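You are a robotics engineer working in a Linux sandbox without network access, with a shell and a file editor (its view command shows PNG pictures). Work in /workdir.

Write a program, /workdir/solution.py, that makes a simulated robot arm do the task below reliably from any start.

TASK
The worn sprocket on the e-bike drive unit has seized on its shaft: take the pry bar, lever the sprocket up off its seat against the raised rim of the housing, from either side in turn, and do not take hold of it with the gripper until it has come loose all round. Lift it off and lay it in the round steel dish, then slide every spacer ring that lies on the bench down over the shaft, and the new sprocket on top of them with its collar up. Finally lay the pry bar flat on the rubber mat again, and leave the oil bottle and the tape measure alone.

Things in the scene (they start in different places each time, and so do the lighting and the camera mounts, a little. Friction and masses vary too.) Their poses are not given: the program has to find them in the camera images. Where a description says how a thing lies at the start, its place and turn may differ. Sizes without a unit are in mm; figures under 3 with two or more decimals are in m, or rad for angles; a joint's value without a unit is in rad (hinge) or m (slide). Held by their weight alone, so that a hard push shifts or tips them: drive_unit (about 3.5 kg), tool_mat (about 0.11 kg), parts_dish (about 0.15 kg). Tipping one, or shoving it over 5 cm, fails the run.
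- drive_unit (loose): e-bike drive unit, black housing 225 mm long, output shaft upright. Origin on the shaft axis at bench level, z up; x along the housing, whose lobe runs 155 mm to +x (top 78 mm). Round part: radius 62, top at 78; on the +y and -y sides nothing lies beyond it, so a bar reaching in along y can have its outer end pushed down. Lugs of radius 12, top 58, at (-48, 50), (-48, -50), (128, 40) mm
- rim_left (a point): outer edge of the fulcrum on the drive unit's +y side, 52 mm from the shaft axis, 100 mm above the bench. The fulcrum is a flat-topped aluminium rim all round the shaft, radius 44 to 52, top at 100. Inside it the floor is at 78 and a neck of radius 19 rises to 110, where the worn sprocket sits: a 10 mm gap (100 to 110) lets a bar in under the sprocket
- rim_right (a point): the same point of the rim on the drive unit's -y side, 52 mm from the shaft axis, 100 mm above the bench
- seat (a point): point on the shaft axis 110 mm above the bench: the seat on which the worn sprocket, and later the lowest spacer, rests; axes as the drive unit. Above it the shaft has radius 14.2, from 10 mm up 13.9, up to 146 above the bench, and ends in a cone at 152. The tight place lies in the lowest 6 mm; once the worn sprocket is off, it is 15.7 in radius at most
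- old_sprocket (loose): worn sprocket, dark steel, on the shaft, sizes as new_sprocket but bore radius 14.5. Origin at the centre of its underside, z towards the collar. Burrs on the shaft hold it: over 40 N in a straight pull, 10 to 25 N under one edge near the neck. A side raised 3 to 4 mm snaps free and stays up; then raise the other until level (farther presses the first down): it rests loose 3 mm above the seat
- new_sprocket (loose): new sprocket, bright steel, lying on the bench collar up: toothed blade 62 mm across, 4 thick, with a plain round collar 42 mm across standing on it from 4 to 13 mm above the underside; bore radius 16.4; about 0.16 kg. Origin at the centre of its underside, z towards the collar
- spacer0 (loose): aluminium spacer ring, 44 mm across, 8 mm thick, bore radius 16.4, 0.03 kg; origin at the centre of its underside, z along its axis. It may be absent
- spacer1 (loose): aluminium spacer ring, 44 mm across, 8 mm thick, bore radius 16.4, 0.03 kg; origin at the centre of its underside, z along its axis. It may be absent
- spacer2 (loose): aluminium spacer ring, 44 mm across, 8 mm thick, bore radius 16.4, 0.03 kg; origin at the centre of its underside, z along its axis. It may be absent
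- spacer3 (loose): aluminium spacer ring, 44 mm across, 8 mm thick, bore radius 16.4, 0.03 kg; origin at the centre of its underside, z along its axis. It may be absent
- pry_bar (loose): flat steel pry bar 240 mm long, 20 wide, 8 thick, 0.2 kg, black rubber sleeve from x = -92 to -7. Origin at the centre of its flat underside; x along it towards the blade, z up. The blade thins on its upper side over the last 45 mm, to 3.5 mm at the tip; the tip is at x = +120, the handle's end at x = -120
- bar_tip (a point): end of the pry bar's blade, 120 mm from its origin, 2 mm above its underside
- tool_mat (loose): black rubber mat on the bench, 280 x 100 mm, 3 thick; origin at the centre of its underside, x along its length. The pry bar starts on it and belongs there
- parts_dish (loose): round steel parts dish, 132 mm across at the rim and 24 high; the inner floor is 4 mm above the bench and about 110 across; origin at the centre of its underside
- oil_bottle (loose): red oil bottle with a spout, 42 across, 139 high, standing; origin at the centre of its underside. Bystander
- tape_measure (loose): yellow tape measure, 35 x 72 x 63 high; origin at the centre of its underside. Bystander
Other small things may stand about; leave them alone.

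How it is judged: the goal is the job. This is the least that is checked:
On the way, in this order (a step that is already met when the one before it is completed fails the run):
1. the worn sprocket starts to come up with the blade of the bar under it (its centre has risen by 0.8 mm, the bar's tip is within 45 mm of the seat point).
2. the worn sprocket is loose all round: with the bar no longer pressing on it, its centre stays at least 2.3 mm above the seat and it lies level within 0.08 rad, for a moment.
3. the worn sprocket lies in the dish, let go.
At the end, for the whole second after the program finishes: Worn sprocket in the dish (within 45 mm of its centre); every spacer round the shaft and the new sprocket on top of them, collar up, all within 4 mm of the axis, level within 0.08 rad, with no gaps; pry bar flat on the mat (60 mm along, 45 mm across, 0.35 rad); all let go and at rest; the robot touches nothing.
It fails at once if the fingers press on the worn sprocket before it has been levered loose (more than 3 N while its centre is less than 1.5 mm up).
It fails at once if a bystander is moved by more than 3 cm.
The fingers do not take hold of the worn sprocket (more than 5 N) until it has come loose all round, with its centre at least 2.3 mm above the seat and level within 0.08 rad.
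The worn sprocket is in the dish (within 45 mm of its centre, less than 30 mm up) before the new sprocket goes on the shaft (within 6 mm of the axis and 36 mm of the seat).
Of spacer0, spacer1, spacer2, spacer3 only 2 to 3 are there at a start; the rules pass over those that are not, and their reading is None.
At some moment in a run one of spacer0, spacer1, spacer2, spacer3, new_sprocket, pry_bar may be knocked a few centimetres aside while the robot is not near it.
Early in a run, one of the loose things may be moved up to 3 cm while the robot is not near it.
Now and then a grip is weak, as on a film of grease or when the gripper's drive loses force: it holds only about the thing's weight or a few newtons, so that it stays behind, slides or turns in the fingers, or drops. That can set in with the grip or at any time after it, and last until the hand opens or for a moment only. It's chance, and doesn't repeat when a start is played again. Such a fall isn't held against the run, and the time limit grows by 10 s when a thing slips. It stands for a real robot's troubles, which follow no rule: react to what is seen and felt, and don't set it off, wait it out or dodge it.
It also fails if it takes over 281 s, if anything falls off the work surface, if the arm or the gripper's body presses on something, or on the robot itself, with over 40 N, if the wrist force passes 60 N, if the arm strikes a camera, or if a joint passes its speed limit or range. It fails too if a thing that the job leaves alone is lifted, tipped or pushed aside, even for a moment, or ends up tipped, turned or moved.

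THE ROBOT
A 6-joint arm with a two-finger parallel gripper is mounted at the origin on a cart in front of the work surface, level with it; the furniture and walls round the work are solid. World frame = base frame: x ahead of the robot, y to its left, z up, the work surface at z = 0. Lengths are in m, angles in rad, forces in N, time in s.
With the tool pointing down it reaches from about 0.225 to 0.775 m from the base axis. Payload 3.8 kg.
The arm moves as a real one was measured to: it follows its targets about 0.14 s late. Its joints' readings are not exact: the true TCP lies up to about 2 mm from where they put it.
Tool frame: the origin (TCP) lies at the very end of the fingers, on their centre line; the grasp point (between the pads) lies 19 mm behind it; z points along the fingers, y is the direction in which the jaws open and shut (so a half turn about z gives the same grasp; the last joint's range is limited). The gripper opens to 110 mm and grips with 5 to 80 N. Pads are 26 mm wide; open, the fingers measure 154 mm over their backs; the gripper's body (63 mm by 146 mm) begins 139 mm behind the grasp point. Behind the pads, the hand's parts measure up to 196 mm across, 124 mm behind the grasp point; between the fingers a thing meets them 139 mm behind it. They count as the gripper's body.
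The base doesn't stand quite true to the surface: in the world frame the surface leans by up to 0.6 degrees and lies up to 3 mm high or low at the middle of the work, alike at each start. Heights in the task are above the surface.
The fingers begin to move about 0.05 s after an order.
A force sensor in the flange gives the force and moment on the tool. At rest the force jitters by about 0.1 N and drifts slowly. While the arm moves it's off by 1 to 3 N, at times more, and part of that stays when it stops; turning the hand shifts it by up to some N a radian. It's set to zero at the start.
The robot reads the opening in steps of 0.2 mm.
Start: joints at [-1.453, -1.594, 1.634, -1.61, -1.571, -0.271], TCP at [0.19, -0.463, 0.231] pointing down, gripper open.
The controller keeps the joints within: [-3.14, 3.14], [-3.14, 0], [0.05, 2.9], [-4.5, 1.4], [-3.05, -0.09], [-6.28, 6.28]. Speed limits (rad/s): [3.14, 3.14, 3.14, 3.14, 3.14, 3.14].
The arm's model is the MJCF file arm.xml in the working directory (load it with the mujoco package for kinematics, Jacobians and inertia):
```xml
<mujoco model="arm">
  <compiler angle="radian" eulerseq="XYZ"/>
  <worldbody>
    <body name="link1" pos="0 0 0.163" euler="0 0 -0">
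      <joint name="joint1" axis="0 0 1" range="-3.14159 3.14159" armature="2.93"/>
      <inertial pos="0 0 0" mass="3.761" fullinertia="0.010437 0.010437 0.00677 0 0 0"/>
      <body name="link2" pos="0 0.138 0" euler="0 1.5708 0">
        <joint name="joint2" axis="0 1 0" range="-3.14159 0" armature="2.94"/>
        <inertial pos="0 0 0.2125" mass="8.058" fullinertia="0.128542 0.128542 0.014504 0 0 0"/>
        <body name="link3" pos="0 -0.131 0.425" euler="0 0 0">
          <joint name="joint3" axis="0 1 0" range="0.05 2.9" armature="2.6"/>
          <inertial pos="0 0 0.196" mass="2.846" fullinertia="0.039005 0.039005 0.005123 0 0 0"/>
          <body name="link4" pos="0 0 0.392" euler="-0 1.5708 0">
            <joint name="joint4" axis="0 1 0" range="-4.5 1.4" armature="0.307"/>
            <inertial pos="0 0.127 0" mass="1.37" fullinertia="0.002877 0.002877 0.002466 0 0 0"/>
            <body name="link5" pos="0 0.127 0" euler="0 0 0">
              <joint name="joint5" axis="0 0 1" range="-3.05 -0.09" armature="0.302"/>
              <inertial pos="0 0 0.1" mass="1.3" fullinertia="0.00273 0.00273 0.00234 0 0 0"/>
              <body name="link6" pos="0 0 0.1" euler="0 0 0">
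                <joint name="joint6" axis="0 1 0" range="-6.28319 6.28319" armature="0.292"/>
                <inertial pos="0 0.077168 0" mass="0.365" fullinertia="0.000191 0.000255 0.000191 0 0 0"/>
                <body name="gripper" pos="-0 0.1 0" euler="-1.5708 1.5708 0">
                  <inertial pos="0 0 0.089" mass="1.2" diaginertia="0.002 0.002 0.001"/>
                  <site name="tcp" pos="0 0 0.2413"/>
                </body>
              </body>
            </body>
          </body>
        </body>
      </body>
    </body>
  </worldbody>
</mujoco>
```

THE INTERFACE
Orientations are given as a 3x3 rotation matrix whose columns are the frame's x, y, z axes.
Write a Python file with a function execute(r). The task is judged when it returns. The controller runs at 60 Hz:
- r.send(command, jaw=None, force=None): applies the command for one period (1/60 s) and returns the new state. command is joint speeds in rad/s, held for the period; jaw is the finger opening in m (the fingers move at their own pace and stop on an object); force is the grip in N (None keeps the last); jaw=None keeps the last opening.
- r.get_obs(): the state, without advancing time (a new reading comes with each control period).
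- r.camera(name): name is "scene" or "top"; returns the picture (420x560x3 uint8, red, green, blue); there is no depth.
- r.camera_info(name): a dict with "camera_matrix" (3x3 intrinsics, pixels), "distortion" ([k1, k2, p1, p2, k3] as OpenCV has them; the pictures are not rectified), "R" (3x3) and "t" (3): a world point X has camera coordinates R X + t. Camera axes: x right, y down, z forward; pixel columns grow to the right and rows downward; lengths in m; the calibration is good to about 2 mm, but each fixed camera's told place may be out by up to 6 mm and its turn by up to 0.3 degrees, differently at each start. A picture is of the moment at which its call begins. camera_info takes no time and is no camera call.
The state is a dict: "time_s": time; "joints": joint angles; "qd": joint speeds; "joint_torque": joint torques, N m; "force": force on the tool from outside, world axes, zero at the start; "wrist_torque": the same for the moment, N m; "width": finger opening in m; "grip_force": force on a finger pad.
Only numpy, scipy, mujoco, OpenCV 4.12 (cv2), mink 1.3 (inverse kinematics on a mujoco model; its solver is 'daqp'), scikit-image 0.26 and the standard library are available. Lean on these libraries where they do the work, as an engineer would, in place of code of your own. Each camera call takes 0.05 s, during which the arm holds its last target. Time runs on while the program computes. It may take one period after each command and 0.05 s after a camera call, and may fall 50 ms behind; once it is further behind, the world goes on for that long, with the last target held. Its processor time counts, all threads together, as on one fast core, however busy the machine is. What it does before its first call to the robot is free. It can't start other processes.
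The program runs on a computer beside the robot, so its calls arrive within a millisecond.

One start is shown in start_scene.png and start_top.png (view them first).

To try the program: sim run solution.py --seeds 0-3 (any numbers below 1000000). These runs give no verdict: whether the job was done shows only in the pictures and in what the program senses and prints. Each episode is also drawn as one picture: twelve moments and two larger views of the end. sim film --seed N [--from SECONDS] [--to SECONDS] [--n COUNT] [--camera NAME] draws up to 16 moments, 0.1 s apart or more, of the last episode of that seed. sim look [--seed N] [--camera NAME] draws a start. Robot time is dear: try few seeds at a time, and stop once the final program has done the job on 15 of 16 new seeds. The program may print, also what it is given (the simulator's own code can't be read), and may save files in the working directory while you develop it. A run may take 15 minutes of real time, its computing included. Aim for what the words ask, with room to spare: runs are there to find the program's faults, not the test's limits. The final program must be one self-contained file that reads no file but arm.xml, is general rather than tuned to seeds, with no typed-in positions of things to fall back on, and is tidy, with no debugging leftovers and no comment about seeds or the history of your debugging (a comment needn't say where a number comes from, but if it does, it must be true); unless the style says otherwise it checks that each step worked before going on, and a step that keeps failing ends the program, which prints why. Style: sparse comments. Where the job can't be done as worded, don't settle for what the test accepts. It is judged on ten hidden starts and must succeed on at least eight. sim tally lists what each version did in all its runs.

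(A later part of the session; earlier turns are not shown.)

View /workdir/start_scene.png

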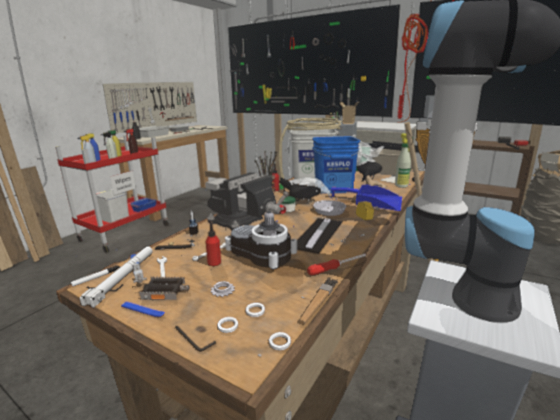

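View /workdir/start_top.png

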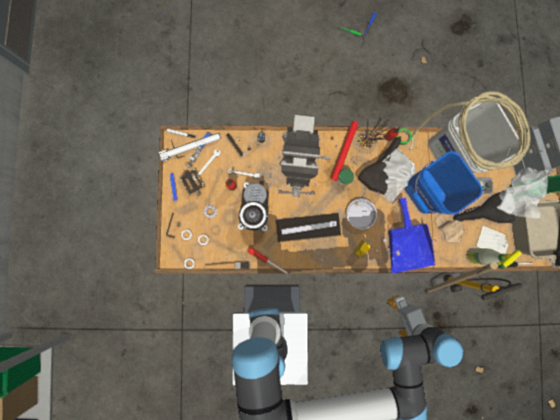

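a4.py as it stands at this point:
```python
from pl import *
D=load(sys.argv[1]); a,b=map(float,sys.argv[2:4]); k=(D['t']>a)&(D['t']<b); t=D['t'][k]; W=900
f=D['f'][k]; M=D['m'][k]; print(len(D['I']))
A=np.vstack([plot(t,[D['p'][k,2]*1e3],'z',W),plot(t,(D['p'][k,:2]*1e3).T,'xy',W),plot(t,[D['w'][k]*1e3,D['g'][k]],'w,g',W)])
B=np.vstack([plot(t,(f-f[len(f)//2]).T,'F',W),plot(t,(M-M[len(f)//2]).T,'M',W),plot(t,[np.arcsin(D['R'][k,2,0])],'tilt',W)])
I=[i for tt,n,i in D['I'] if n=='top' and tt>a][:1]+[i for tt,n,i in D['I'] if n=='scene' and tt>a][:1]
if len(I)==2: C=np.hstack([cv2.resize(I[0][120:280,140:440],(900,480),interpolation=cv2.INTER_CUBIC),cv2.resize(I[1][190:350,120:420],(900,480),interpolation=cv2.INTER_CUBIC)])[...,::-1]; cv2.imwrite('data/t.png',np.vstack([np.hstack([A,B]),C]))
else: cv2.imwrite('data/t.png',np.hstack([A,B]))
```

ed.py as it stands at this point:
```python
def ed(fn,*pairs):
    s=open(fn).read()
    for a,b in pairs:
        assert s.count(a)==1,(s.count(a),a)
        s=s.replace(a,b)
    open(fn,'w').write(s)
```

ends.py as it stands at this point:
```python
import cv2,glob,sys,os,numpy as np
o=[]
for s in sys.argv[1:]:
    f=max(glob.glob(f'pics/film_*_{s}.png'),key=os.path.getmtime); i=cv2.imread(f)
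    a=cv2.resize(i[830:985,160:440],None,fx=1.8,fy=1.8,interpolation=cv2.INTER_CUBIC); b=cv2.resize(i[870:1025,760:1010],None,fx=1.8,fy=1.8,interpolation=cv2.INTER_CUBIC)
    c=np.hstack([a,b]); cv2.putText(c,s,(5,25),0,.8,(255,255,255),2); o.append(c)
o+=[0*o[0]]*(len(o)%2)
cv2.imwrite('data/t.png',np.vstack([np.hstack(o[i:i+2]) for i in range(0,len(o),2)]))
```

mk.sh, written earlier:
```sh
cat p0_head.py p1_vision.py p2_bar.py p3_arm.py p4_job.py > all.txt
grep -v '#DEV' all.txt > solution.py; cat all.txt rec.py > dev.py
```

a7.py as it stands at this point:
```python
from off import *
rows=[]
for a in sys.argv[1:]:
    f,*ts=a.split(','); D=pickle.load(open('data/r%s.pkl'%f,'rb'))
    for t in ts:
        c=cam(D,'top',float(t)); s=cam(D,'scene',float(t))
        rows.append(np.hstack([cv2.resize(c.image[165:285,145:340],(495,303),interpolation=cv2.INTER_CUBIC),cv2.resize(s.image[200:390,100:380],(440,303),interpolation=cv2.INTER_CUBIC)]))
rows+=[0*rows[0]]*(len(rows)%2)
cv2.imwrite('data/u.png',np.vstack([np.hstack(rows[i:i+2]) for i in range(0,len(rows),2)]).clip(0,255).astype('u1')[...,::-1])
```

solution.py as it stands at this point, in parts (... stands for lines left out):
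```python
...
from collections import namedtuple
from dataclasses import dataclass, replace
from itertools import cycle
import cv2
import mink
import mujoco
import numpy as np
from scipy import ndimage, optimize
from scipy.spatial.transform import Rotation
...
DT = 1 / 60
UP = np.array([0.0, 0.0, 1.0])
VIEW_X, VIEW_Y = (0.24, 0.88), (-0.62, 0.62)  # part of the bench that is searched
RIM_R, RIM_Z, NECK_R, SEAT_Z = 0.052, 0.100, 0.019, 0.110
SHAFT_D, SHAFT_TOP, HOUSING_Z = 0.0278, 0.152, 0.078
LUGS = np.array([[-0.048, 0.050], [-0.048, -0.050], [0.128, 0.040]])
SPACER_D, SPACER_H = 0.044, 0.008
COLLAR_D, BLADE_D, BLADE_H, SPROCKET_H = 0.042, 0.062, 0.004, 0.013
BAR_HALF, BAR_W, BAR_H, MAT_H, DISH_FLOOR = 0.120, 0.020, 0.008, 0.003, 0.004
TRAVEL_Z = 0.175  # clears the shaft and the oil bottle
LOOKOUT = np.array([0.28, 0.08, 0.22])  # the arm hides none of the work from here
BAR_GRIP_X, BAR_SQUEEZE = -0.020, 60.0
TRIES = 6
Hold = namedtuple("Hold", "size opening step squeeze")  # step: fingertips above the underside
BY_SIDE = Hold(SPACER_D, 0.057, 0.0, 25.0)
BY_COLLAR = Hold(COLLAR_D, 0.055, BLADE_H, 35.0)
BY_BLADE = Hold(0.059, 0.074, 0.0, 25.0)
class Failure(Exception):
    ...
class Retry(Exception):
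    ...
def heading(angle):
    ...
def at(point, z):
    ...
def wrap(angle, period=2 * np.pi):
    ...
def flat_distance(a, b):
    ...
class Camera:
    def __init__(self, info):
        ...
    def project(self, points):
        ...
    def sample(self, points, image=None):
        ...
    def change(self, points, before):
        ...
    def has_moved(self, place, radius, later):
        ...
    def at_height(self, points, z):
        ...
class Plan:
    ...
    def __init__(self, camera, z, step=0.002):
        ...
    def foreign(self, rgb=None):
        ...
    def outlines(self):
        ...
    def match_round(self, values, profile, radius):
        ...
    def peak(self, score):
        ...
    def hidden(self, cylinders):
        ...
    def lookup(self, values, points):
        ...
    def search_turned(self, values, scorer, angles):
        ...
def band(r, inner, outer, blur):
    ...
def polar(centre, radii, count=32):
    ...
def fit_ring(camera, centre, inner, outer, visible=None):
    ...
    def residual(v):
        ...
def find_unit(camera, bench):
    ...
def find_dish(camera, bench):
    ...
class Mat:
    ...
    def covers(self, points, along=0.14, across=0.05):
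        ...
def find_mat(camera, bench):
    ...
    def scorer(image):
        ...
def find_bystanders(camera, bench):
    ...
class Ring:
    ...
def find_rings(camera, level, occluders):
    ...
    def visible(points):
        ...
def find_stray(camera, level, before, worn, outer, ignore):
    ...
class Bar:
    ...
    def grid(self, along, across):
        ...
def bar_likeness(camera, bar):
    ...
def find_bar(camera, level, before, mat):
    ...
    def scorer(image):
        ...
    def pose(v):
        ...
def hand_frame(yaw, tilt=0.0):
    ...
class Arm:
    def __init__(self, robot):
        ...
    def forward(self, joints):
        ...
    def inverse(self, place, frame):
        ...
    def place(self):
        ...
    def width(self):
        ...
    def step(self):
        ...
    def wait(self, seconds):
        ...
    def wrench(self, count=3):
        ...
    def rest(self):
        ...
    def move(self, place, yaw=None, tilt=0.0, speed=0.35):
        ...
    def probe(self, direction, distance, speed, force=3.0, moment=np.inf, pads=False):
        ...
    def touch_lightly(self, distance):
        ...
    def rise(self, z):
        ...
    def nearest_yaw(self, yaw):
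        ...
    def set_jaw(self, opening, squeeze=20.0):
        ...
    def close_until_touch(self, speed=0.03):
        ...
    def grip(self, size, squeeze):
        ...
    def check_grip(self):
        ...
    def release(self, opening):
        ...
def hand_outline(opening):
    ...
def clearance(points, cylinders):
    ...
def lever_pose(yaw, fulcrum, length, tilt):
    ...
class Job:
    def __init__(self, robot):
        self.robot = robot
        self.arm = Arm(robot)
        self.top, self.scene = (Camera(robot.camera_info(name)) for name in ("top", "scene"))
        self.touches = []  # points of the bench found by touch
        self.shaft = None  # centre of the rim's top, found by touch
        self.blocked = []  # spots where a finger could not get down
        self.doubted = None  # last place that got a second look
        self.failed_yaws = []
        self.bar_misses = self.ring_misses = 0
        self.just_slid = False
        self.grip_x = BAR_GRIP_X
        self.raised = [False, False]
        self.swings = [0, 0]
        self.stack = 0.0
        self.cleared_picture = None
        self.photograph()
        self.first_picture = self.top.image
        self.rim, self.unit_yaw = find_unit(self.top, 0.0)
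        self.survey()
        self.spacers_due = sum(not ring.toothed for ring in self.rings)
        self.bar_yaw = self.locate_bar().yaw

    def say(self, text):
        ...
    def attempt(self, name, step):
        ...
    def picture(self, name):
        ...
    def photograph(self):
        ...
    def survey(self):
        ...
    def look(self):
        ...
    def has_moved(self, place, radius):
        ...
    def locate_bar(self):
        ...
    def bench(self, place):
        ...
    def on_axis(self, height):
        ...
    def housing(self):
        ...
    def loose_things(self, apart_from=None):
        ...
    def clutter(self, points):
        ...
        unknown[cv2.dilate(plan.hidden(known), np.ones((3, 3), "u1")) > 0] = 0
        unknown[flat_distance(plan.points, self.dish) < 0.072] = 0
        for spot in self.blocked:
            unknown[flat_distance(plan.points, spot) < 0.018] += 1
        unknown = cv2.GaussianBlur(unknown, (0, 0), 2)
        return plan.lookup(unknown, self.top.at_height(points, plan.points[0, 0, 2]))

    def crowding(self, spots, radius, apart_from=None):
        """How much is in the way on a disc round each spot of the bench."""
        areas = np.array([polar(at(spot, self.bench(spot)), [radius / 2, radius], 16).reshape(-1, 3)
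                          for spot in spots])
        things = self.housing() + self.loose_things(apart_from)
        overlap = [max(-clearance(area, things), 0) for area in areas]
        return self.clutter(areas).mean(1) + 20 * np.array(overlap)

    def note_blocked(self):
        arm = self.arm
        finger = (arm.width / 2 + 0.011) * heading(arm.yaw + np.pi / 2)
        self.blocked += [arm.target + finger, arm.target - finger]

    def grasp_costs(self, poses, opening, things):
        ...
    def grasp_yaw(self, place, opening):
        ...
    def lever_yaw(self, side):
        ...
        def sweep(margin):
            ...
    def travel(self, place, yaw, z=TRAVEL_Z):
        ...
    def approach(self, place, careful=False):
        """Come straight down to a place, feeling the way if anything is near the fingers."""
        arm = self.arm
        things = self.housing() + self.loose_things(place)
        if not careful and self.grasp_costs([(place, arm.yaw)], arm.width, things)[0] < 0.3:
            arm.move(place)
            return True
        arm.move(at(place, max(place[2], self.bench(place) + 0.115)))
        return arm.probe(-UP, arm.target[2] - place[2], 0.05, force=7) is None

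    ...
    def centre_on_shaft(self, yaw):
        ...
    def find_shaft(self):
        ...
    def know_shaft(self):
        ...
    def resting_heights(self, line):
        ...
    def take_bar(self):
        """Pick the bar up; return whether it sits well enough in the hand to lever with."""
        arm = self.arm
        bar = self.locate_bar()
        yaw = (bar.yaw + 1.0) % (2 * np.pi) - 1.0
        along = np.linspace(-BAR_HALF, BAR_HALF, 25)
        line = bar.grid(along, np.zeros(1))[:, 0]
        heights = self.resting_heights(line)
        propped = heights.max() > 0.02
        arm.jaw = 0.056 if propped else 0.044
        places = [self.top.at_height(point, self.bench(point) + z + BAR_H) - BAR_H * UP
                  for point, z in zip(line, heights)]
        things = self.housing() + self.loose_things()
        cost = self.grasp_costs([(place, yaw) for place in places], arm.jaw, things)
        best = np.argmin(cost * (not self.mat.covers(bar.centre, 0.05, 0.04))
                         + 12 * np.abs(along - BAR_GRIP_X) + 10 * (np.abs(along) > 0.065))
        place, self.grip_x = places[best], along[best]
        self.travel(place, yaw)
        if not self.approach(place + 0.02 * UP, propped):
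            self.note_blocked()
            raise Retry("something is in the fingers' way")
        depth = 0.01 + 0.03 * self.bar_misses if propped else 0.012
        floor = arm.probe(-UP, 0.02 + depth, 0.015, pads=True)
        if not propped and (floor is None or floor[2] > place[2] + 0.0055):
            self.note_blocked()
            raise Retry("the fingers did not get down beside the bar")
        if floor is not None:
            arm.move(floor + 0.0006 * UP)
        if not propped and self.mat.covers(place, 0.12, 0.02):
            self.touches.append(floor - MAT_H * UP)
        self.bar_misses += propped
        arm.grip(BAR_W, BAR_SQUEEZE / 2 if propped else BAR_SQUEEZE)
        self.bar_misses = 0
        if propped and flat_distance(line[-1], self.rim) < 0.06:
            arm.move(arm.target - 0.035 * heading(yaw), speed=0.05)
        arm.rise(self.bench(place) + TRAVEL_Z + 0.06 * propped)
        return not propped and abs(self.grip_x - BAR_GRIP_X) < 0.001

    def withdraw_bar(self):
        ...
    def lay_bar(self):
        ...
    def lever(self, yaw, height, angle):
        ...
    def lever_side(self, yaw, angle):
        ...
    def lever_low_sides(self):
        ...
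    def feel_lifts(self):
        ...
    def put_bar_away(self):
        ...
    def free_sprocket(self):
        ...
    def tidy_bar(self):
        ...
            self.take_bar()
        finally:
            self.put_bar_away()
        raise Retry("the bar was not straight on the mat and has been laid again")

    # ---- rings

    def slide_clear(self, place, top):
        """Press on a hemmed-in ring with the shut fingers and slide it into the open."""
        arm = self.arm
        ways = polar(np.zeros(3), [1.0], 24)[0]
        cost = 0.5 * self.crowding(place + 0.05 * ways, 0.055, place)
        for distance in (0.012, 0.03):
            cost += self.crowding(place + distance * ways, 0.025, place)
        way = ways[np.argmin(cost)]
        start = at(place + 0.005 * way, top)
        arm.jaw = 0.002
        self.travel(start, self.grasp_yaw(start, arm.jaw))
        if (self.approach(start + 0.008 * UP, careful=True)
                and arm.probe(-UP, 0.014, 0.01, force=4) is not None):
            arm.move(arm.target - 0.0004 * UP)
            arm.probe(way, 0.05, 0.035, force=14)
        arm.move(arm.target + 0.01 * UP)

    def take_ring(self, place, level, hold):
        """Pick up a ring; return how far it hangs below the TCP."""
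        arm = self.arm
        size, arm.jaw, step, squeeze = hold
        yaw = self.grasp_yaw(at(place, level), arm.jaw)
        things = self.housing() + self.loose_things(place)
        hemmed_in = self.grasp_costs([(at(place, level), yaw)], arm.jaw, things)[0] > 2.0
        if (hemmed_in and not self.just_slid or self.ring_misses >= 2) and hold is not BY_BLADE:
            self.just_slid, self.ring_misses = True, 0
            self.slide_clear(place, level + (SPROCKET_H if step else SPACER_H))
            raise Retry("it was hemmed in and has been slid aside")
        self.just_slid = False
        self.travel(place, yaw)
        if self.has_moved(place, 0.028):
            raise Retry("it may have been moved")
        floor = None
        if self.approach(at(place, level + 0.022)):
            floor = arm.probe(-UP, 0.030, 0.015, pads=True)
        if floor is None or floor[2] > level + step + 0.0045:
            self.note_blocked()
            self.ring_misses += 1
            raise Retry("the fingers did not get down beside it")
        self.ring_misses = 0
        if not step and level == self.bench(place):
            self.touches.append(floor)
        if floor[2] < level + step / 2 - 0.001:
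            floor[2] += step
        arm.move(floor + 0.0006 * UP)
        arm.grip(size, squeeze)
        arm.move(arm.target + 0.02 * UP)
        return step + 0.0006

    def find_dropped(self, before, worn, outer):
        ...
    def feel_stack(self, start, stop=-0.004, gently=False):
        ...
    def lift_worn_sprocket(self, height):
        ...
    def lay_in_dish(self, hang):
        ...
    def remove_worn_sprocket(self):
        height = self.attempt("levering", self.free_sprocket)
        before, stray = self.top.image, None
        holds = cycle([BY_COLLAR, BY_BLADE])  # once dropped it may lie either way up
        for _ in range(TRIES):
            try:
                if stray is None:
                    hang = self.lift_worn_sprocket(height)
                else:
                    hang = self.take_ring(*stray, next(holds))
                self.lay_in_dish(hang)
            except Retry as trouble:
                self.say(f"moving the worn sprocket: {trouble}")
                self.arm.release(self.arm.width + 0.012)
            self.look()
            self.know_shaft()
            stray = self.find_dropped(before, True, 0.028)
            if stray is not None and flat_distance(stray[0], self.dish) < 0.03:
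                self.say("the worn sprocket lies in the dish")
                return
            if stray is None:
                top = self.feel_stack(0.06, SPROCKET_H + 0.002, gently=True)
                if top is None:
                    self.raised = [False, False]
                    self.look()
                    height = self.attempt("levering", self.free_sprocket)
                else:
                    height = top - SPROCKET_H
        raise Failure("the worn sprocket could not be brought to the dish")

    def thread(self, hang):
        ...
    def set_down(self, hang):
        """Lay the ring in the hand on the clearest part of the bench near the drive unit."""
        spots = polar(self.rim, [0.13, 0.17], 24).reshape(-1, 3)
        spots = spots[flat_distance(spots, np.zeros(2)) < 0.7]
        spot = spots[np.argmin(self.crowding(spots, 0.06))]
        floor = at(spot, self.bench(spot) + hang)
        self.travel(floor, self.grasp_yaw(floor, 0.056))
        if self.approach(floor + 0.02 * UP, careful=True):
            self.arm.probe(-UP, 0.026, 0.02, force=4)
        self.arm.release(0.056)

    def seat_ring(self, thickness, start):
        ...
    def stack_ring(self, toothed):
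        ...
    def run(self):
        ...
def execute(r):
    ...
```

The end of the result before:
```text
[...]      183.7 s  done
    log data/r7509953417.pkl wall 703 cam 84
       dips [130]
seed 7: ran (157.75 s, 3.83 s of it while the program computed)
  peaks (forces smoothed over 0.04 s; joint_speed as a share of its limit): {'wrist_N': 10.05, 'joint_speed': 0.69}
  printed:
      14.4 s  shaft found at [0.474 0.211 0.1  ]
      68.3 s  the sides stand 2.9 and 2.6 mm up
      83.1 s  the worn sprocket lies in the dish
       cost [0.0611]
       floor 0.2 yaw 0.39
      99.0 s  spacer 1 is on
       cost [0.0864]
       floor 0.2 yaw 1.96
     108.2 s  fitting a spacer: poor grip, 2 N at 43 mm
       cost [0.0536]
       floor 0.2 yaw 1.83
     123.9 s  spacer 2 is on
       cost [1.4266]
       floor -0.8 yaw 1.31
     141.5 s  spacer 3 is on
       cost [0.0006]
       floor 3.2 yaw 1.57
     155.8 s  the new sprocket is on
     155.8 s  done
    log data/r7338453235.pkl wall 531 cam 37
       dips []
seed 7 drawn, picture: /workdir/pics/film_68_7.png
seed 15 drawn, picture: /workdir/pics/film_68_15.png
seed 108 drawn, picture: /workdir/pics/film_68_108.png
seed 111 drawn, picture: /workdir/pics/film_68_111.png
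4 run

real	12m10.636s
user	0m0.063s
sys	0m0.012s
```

```bash
cd /workdir; sed -i 's/c.image\[165:285,145:340\]/c.image[205:275,205:320]/; s/s.image\[200:390,100:380\]/s.image[235:305,240:340]/' a7.py; python a7.py 7344471341,110,122,137,153; cp data/u.png data/v.png;  python a4.py data/r7344471341.pkl 111 155; cp data/t.png data/u.png; python a4.py data/r7509953417.pkl 142 168
```

View /workdir/data/u.png

View /workdir/data/v.png

View /workdir/data/t.png

```text
31
33
```

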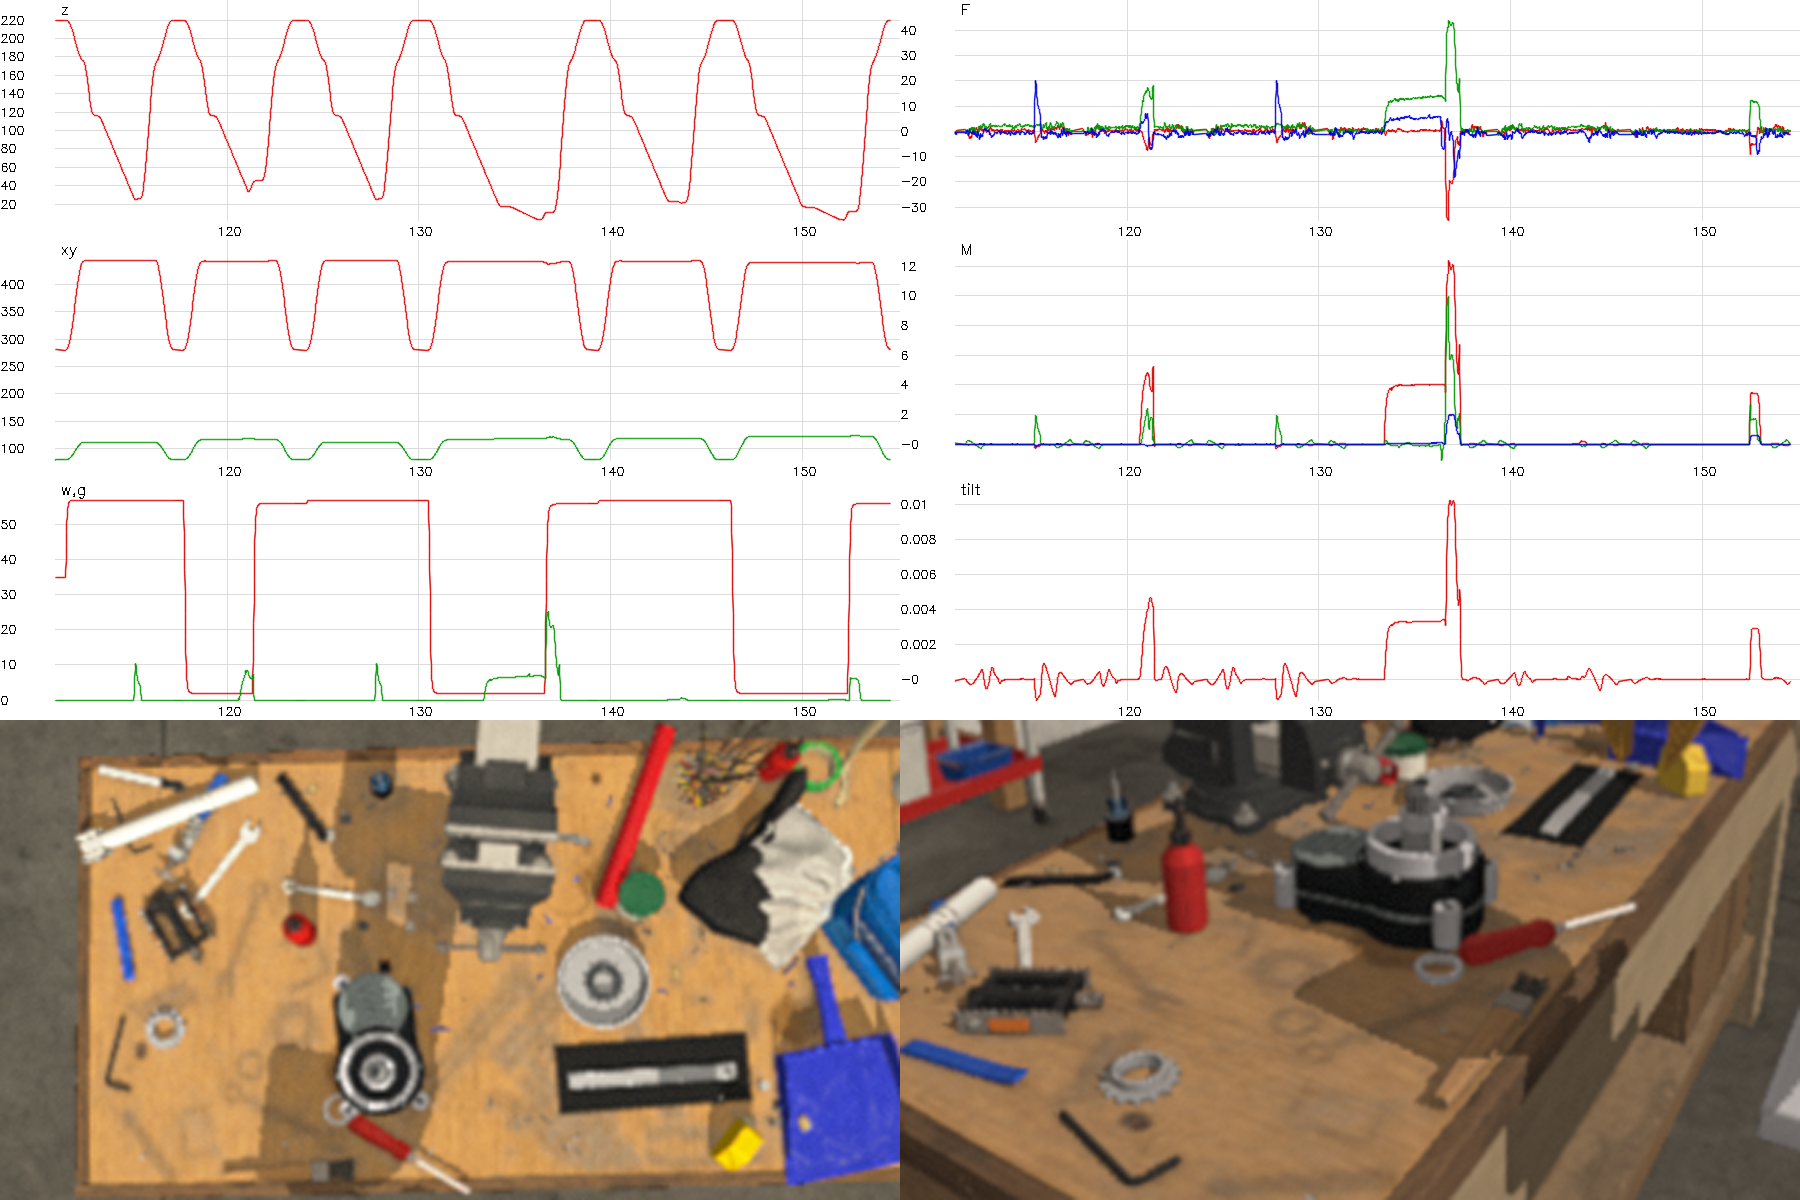

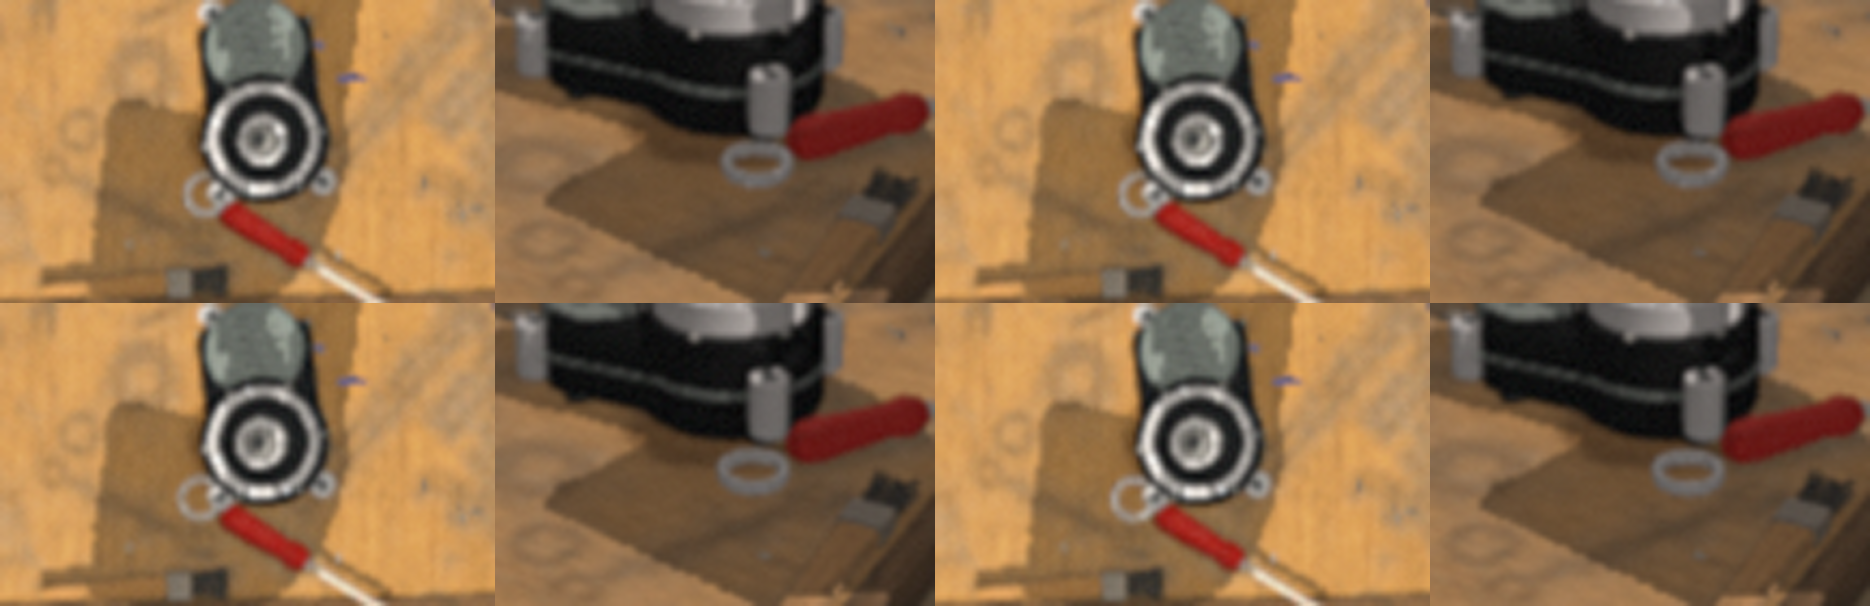

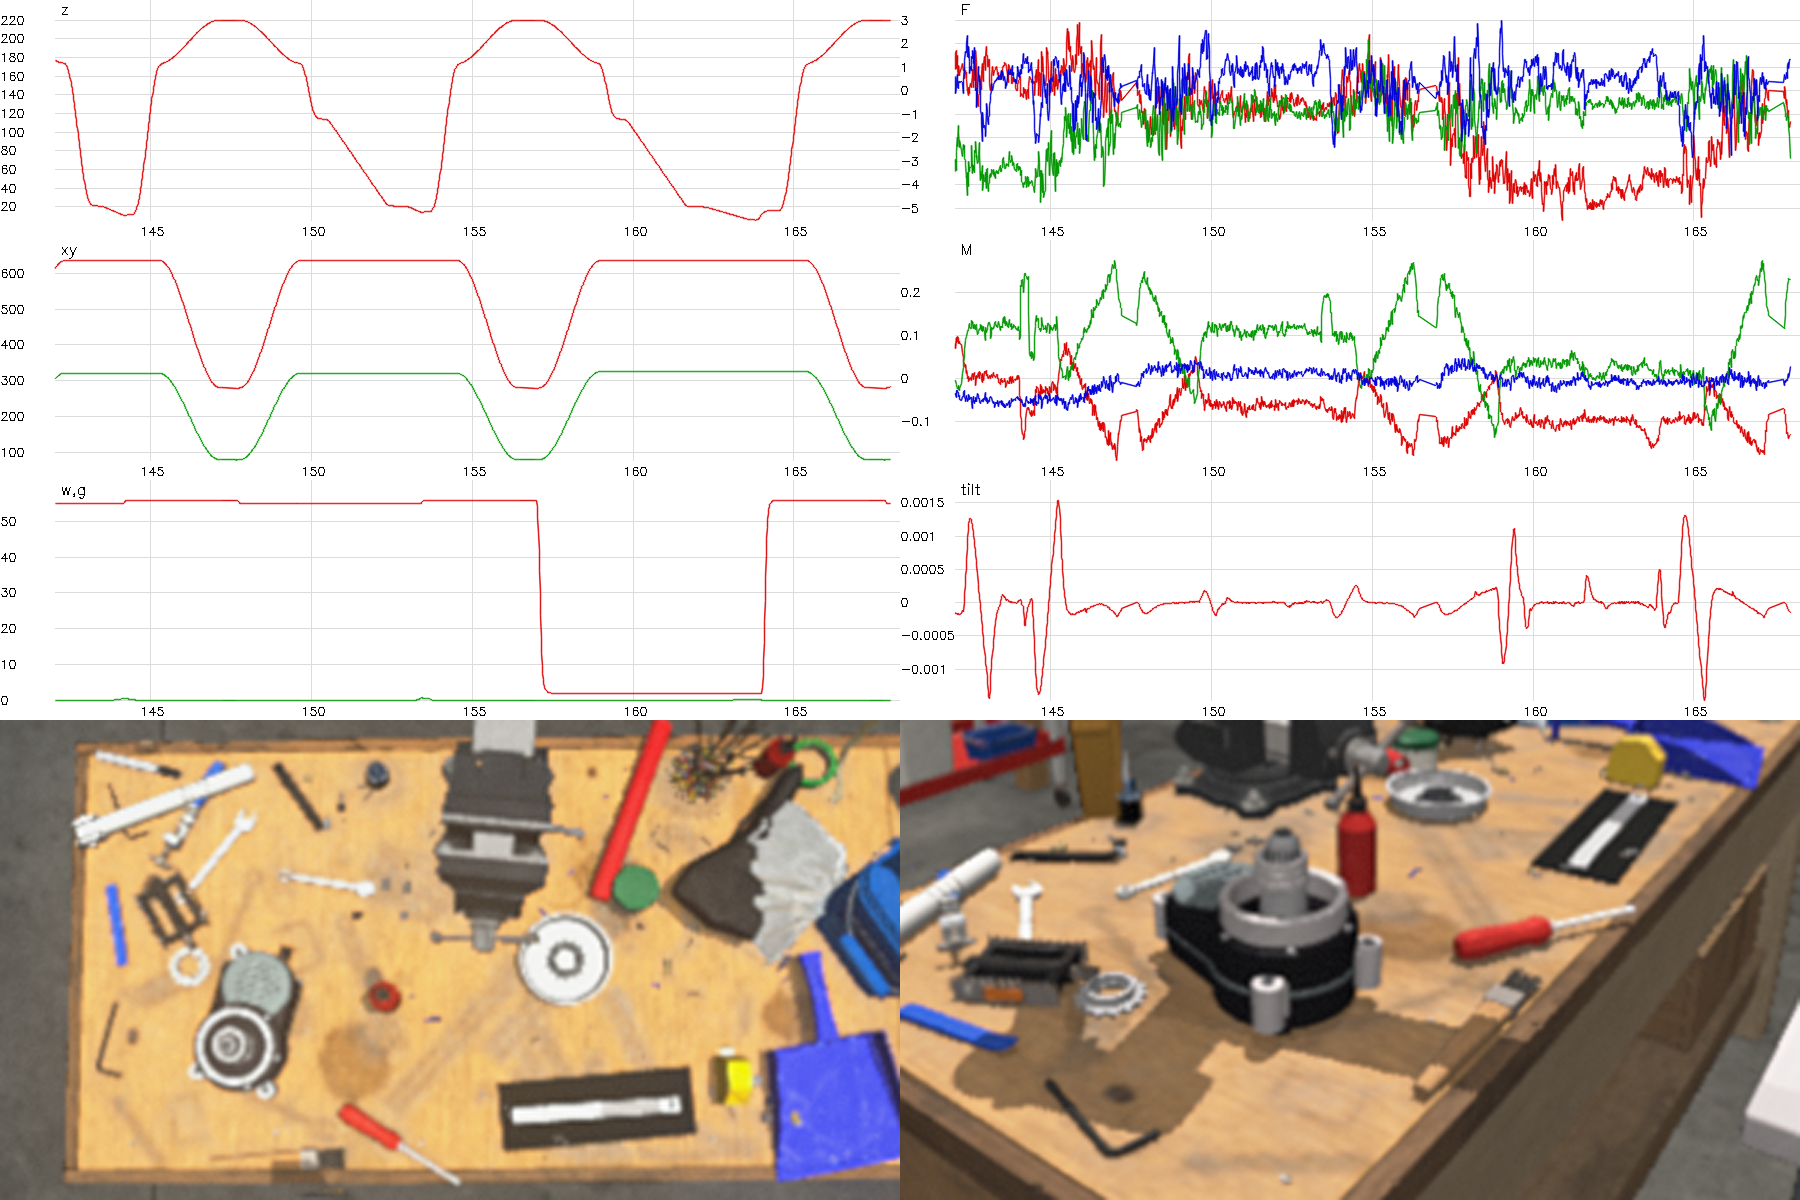

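```bash
cd /workdir; python - <<'E'
from ed import ed
def cut(fn,a,b,new):
    s=open(fn).read(); i=s.index(a); j=s.index(b,i) if b else len(s); open(fn,'w').write(s[:i]+new+s[j:])
cut('p4_job.py','        start = at(place + 0.005 * way, top)','    def take_ring','''        arm.jaw = 0.002
        things = self.housing() + self.loose_things(place)
        for offset in (0.0, 0.003, 0.006, 0.009):
            start = at(place + offset * way, level)
            yaw = self.grasp_yaw(start, arm.jaw)
            if clearance(start + hand_outline(arm.jaw) @ hand_frame(yaw).T, things) > 0.003:
                break
        print('   slide',way,offset,yaw) #DEV
        self.travel(start, yaw)
        if self.approach(start + 0.018 * UP, careful=True):
            arm.probe(-UP, 0.0155, 0.015, force=5)
            arm.probe(way, 0.055, 0.035, force=10)
        arm.rise(level + TRAVEL_Z)

''')
ed('p4_job.py',('''    def slide_clear(self, place, top):
        """Press on a hemmed-in ring with the shut fingers and slide it into the open."""''','''    def slide_clear(self, place, level):
        """Hook the shut fingertips into a hemmed-in ring's bore and slide it into the open."""'''),
("self.slide_clear(place, level + (SPROCKET_H if step else SPACER_H))","self.slide_clear(place, level)"),
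("arm.target[2] - place[2], 0.05, force=7) is None","arm.target[2] - place[2], 0.05, force=7, moment=1.5) is None"),
('''                self.arm.release(self.arm.width + 0.012)
''','''                self.arm.release(max(self.arm.width, BY_COLLAR.opening))
'''),
('''        ways = polar(np.zeros(3), [1.0], 24)[0]
        cost = 0.5''','''        ways = polar(np.zeros(3), [1.0], 24)[0]
        cost = 0.5'''))
E
sh mk.sh; awk 'length>100' solution.py; time sim run dev.py --seeds 111,15 | tee out.txt | grep -v -e '^       \(rim\|pad\|down\|stack\)'
```

```text
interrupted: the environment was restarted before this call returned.
```

Call bash:
```json
{"restart": true}
```

```bash
cd /workdir; md5sum solution.py; grep -c "Hook the shut" solution.py; cat out.txt | head -40; cp solution.py candidate.py; python - <<'E'
import hashlib
s=open('candidate.py').read()
def cut(a,b,new=''):
    global s
    i=s.index(a); j=s.index(b,i); s=s[:i]+new+s[j:]
def rep(a,b):
    global s
    s=s.replace(a,b)
cut('    def crowding','    def note_blocked')
cut('    def slide_clear','    def take_ring')
cut('        things = self.housing() + self.loose_things(place)\n        hemmed_in','        self.travel(place, yaw)\n        if self.has_moved(place, 0.028)')
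rep('            self.ring_misses += 1\n',''); rep('beside it")\n        self.ring_misses = 0\n','beside it")\n')
rep('        self.bar_misses = self.ring_misses = 0\n        self.just_slid = False\n','        self.bar_misses = 0\n')
rep('        spot = spots[np.argmin(self.crowding(spots, 0.06))]\n','''        areas = np.array([polar(at(s, self.bench(s)), [0.0, 0.03, 0.06], 12).reshape(-1, 3)
                          for s in spots])
        things = self.housing() + self.loose_things()
        cost = self.clutter(areas).mean(1) + [clearance(area, things) < 0 for area in areas]
        spot = spots[np.argmin(cost)]
''')
rep('force=7, moment=1.5) is None','force=7) is None')
rep('self.arm.release(max(self.arm.width, BY_COLLAR.opening))','self.arm.release(self.arm.width + 0.012)')
h=hashlib.md5(s.encode()).hexdigest(); print(h)
if h=='a2b52b8430507c6a0f530e67c11568db': open('solution.py','w').write(s); open('tested.py','w').write(s); print('restored')
E
timeout 20 sim tally | tail -6
```

```text
2e0a729bcc73a5f225043d110493b5f6  solution.py
1
seed 111: ran (158.55 s, 4.12 s of it while the program computed)
  peaks (forces smoothed over 0.04 s; joint_speed as a share of its limit): {'wrist_N': 18.99, 'joint_speed': 0.7}
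  printed:
      12.7 s  shaft found at [0.4979 0.0486 0.101 ]
       rim 2.1 reach err -1.1 yaw 0.00
       rim 1.6 reach err -0.5 yaw 0.00
       pad peak 0.4172735309111886
       pad peak 0.4269223384448395
      66.1 s  the sides stand 2.9 and 2.8 mm up
      80.2 s  the worn sprocket lies in the dish
       cost [0.0063]
       floor -0.0 yaw 0.39
       down to -0.4
       stack -0.6
      95.9 s  spacer 1 is on
       cost [0.0691]
       floor -0.3 yaw 1.96
       down to -0.3
       stack -0.5
     111.3 s  spacer 2 is on
       cost [1.8407]
     117.5 s  fitting a spacer: the fingers did not get down beside it
       cost [3.8369]
       slide [-0.2588  0.9659  0.    ] 0.009 1.5707963267948966
     127.7 s  fitting a spacer: it was hemmed in and has been slid aside
       cost [0.0163]
       floor 0.2 yaw 2.49
       down to -0.2
       stack -0.6
     141.8 s  spacer 3 is on
       cost [0.0501]
       floor 3.2 yaw 2.36
       down to -0.6
       stack -0.6
     156.5 s  the new sprocket is on
     156.5 s  done
    log data/r8139580896.pkl wall 544 cam 21
       dips []
a2b52b8430507c6a0f530e67c11568db
restored
version 12, devi.py: 4 runs, on seeds 3-4,7,15; peak wrist force 12 N, highest fall 56 mm, largest shift of a thing to be left alone 0 mm
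version 13, solution.py: 4 runs, on seeds 100-103; peak wrist force 16 N, highest fall 1 mm, largest shift of a thing to be left alone 0 mm
version 14, devs.py: 4 runs, on seeds 7,100-102; peak wrist force 11 N, highest fall 0 mm, largest shift of a thing to be left alone 0 mm
version 15, solution.py as it stands: 8 runs, on seeds 104-111; peak wrist force 20 N, highest fall 0 mm, largest shift of a thing to be left alone 0 mm
version 16, dev.py: 4 runs, on seeds 7,15,108,111; peak wrist force 53 N, highest fall 0 mm, largest shift of a thing to be left alone 0 mm
version 17, dev.py: 2 runs, on seeds 15,111; peak wrist force 19 N, highest fall 0 mm, largest shift of a thing to be left alone 0 mm
```

```bash
cd /workdir; grep -A60 'seed 15: ran' out.txt | grep -v '^       '; grep -n "DEV\|REC\|JOB" candidate.py; timeout 660 sim run candidate.py --seeds 112-115 | tee acc2.txt; python ends.py 111 15 112 113 114 115
```

View /workdir/data/t.png

```text
seed 112: ran (145.42 s, 3.28 s of it while the program computed)
  peaks (forces smoothed over 0.04 s; joint_speed as a share of its limit): {'wrist_N': 11.16, 'joint_speed': 0.68}
  printed:
      13.4 s  shaft found at [0.5791 0.1581 0.0998]
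      68.0 s  the sides stand 3.0 and 2.7 mm up
      82.8 s  the worn sprocket lies in the dish
      99.3 s  spacer 1 is on
     114.3 s  spacer 2 is on
     129.3 s  spacer 3 is on
     143.6 s  the new sprocket is on
     143.6 s  done
seed 113: ran (147.12 s, 3.08 s of it while the program computed)
  peaks (forces smoothed over 0.04 s; joint_speed as a share of its limit): {'wrist_N': 9.92, 'joint_speed': 0.71}
  printed:
      13.4 s  shaft found at [0.5511 0.1777 0.0998]
      67.3 s  the sides stand 2.9 and 2.7 mm up
      81.7 s  the worn sprocket lies in the dish
      97.3 s  spacer 1 is on
     112.8 s  spacer 2 is on
     128.2 s  spacer 3 is on
     145.2 s  the new sprocket is on
     145.2 s  done
seed 114: ran (141.44 s, 3.42 s of it while the program computed)
  peaks (forces smoothed over 0.04 s; joint_speed as a share of its limit): {'wrist_N': 9.94, 'joint_speed': 0.59}
  printed:
      13.2 s  shaft found at [0.5492 0.045  0.1008]
      65.5 s  the sides stand 2.9 and 2.8 mm up
      80.0 s  the worn sprocket lies in the dish
      95.2 s  spacer 1 is on
     110.5 s  spacer 2 is on
     125.4 s  spacer 3 is on
     139.6 s  the new sprocket is on
     139.6 s  done
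seed 115: ran (146.72 s, 3.49 s of it while the program computed)
  peaks (forces smoothed over 0.04 s; joint_speed as a share of its limit): {'wrist_N': 12.88, 'joint_speed': 0.72}
  printed:
      14.0 s  shaft found at [0.5798 0.0762 0.1003]
      67.6 s  the sides stand 3.0 and 2.9 mm up
      98.2 s  the worn sprocket lies in the dish
     114.6 s  spacer 1 is on
     130.1 s  spacer 2 is on
     144.8 s  the new sprocket is on
     144.8 s  done
seed 112 drawn, picture: /workdir/pics/film_74_112.png
seed 113 drawn, picture: /workdir/pics/film_74_113.png
seed 114 drawn, picture: /workdir/pics/film_74_114.png
seed 115 drawn, picture: /workdir/pics/film_74_115.png
4 run
```

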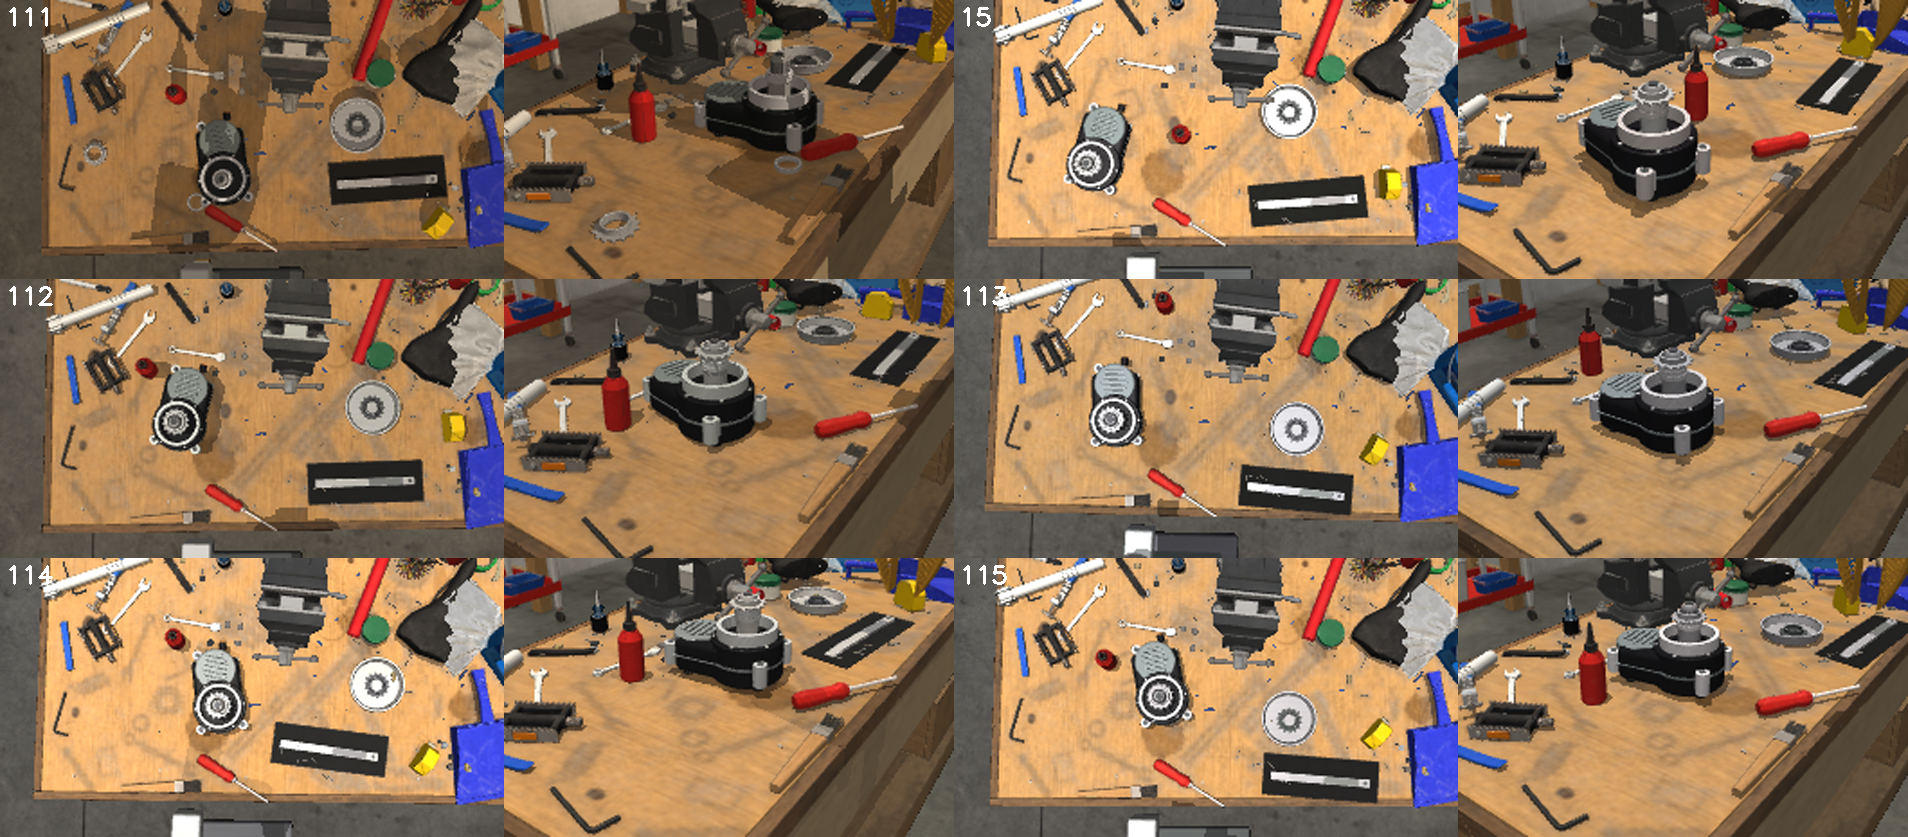

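```bash
cd /workdir; cp candidate.py solution.py; python -c "import ast;ast.parse(open('solution.py').read());print('ok')"; grep -nE "DEV|REC|JOB|pickle|seed|open\(" solution.py; grep -n "print(" solution.py; timeout 20 sim tally | tail -3
```

```text
ok
589:        print(f"{self.arm.obs['time_s']:6.1f} s  {text}")
1252:        print(f"Stopped: {reason}")
version 16, dev.py: 4 runs, on seeds 7,15,108,111; peak wrist force 53 N, highest fall 0 mm, largest shift of a thing to be left alone 0 mm
version 17, dev.py: 2 runs, on seeds 15,111; peak wrist force 19 N, highest fall 0 mm, largest shift of a thing to be left alone 0 mm
version 18, candidate.py as it stands: 4 runs, on seeds 112-115; peak wrist force 13 N, highest fall 1 mm, largest shift of a thing to be left alone 0 mm
```

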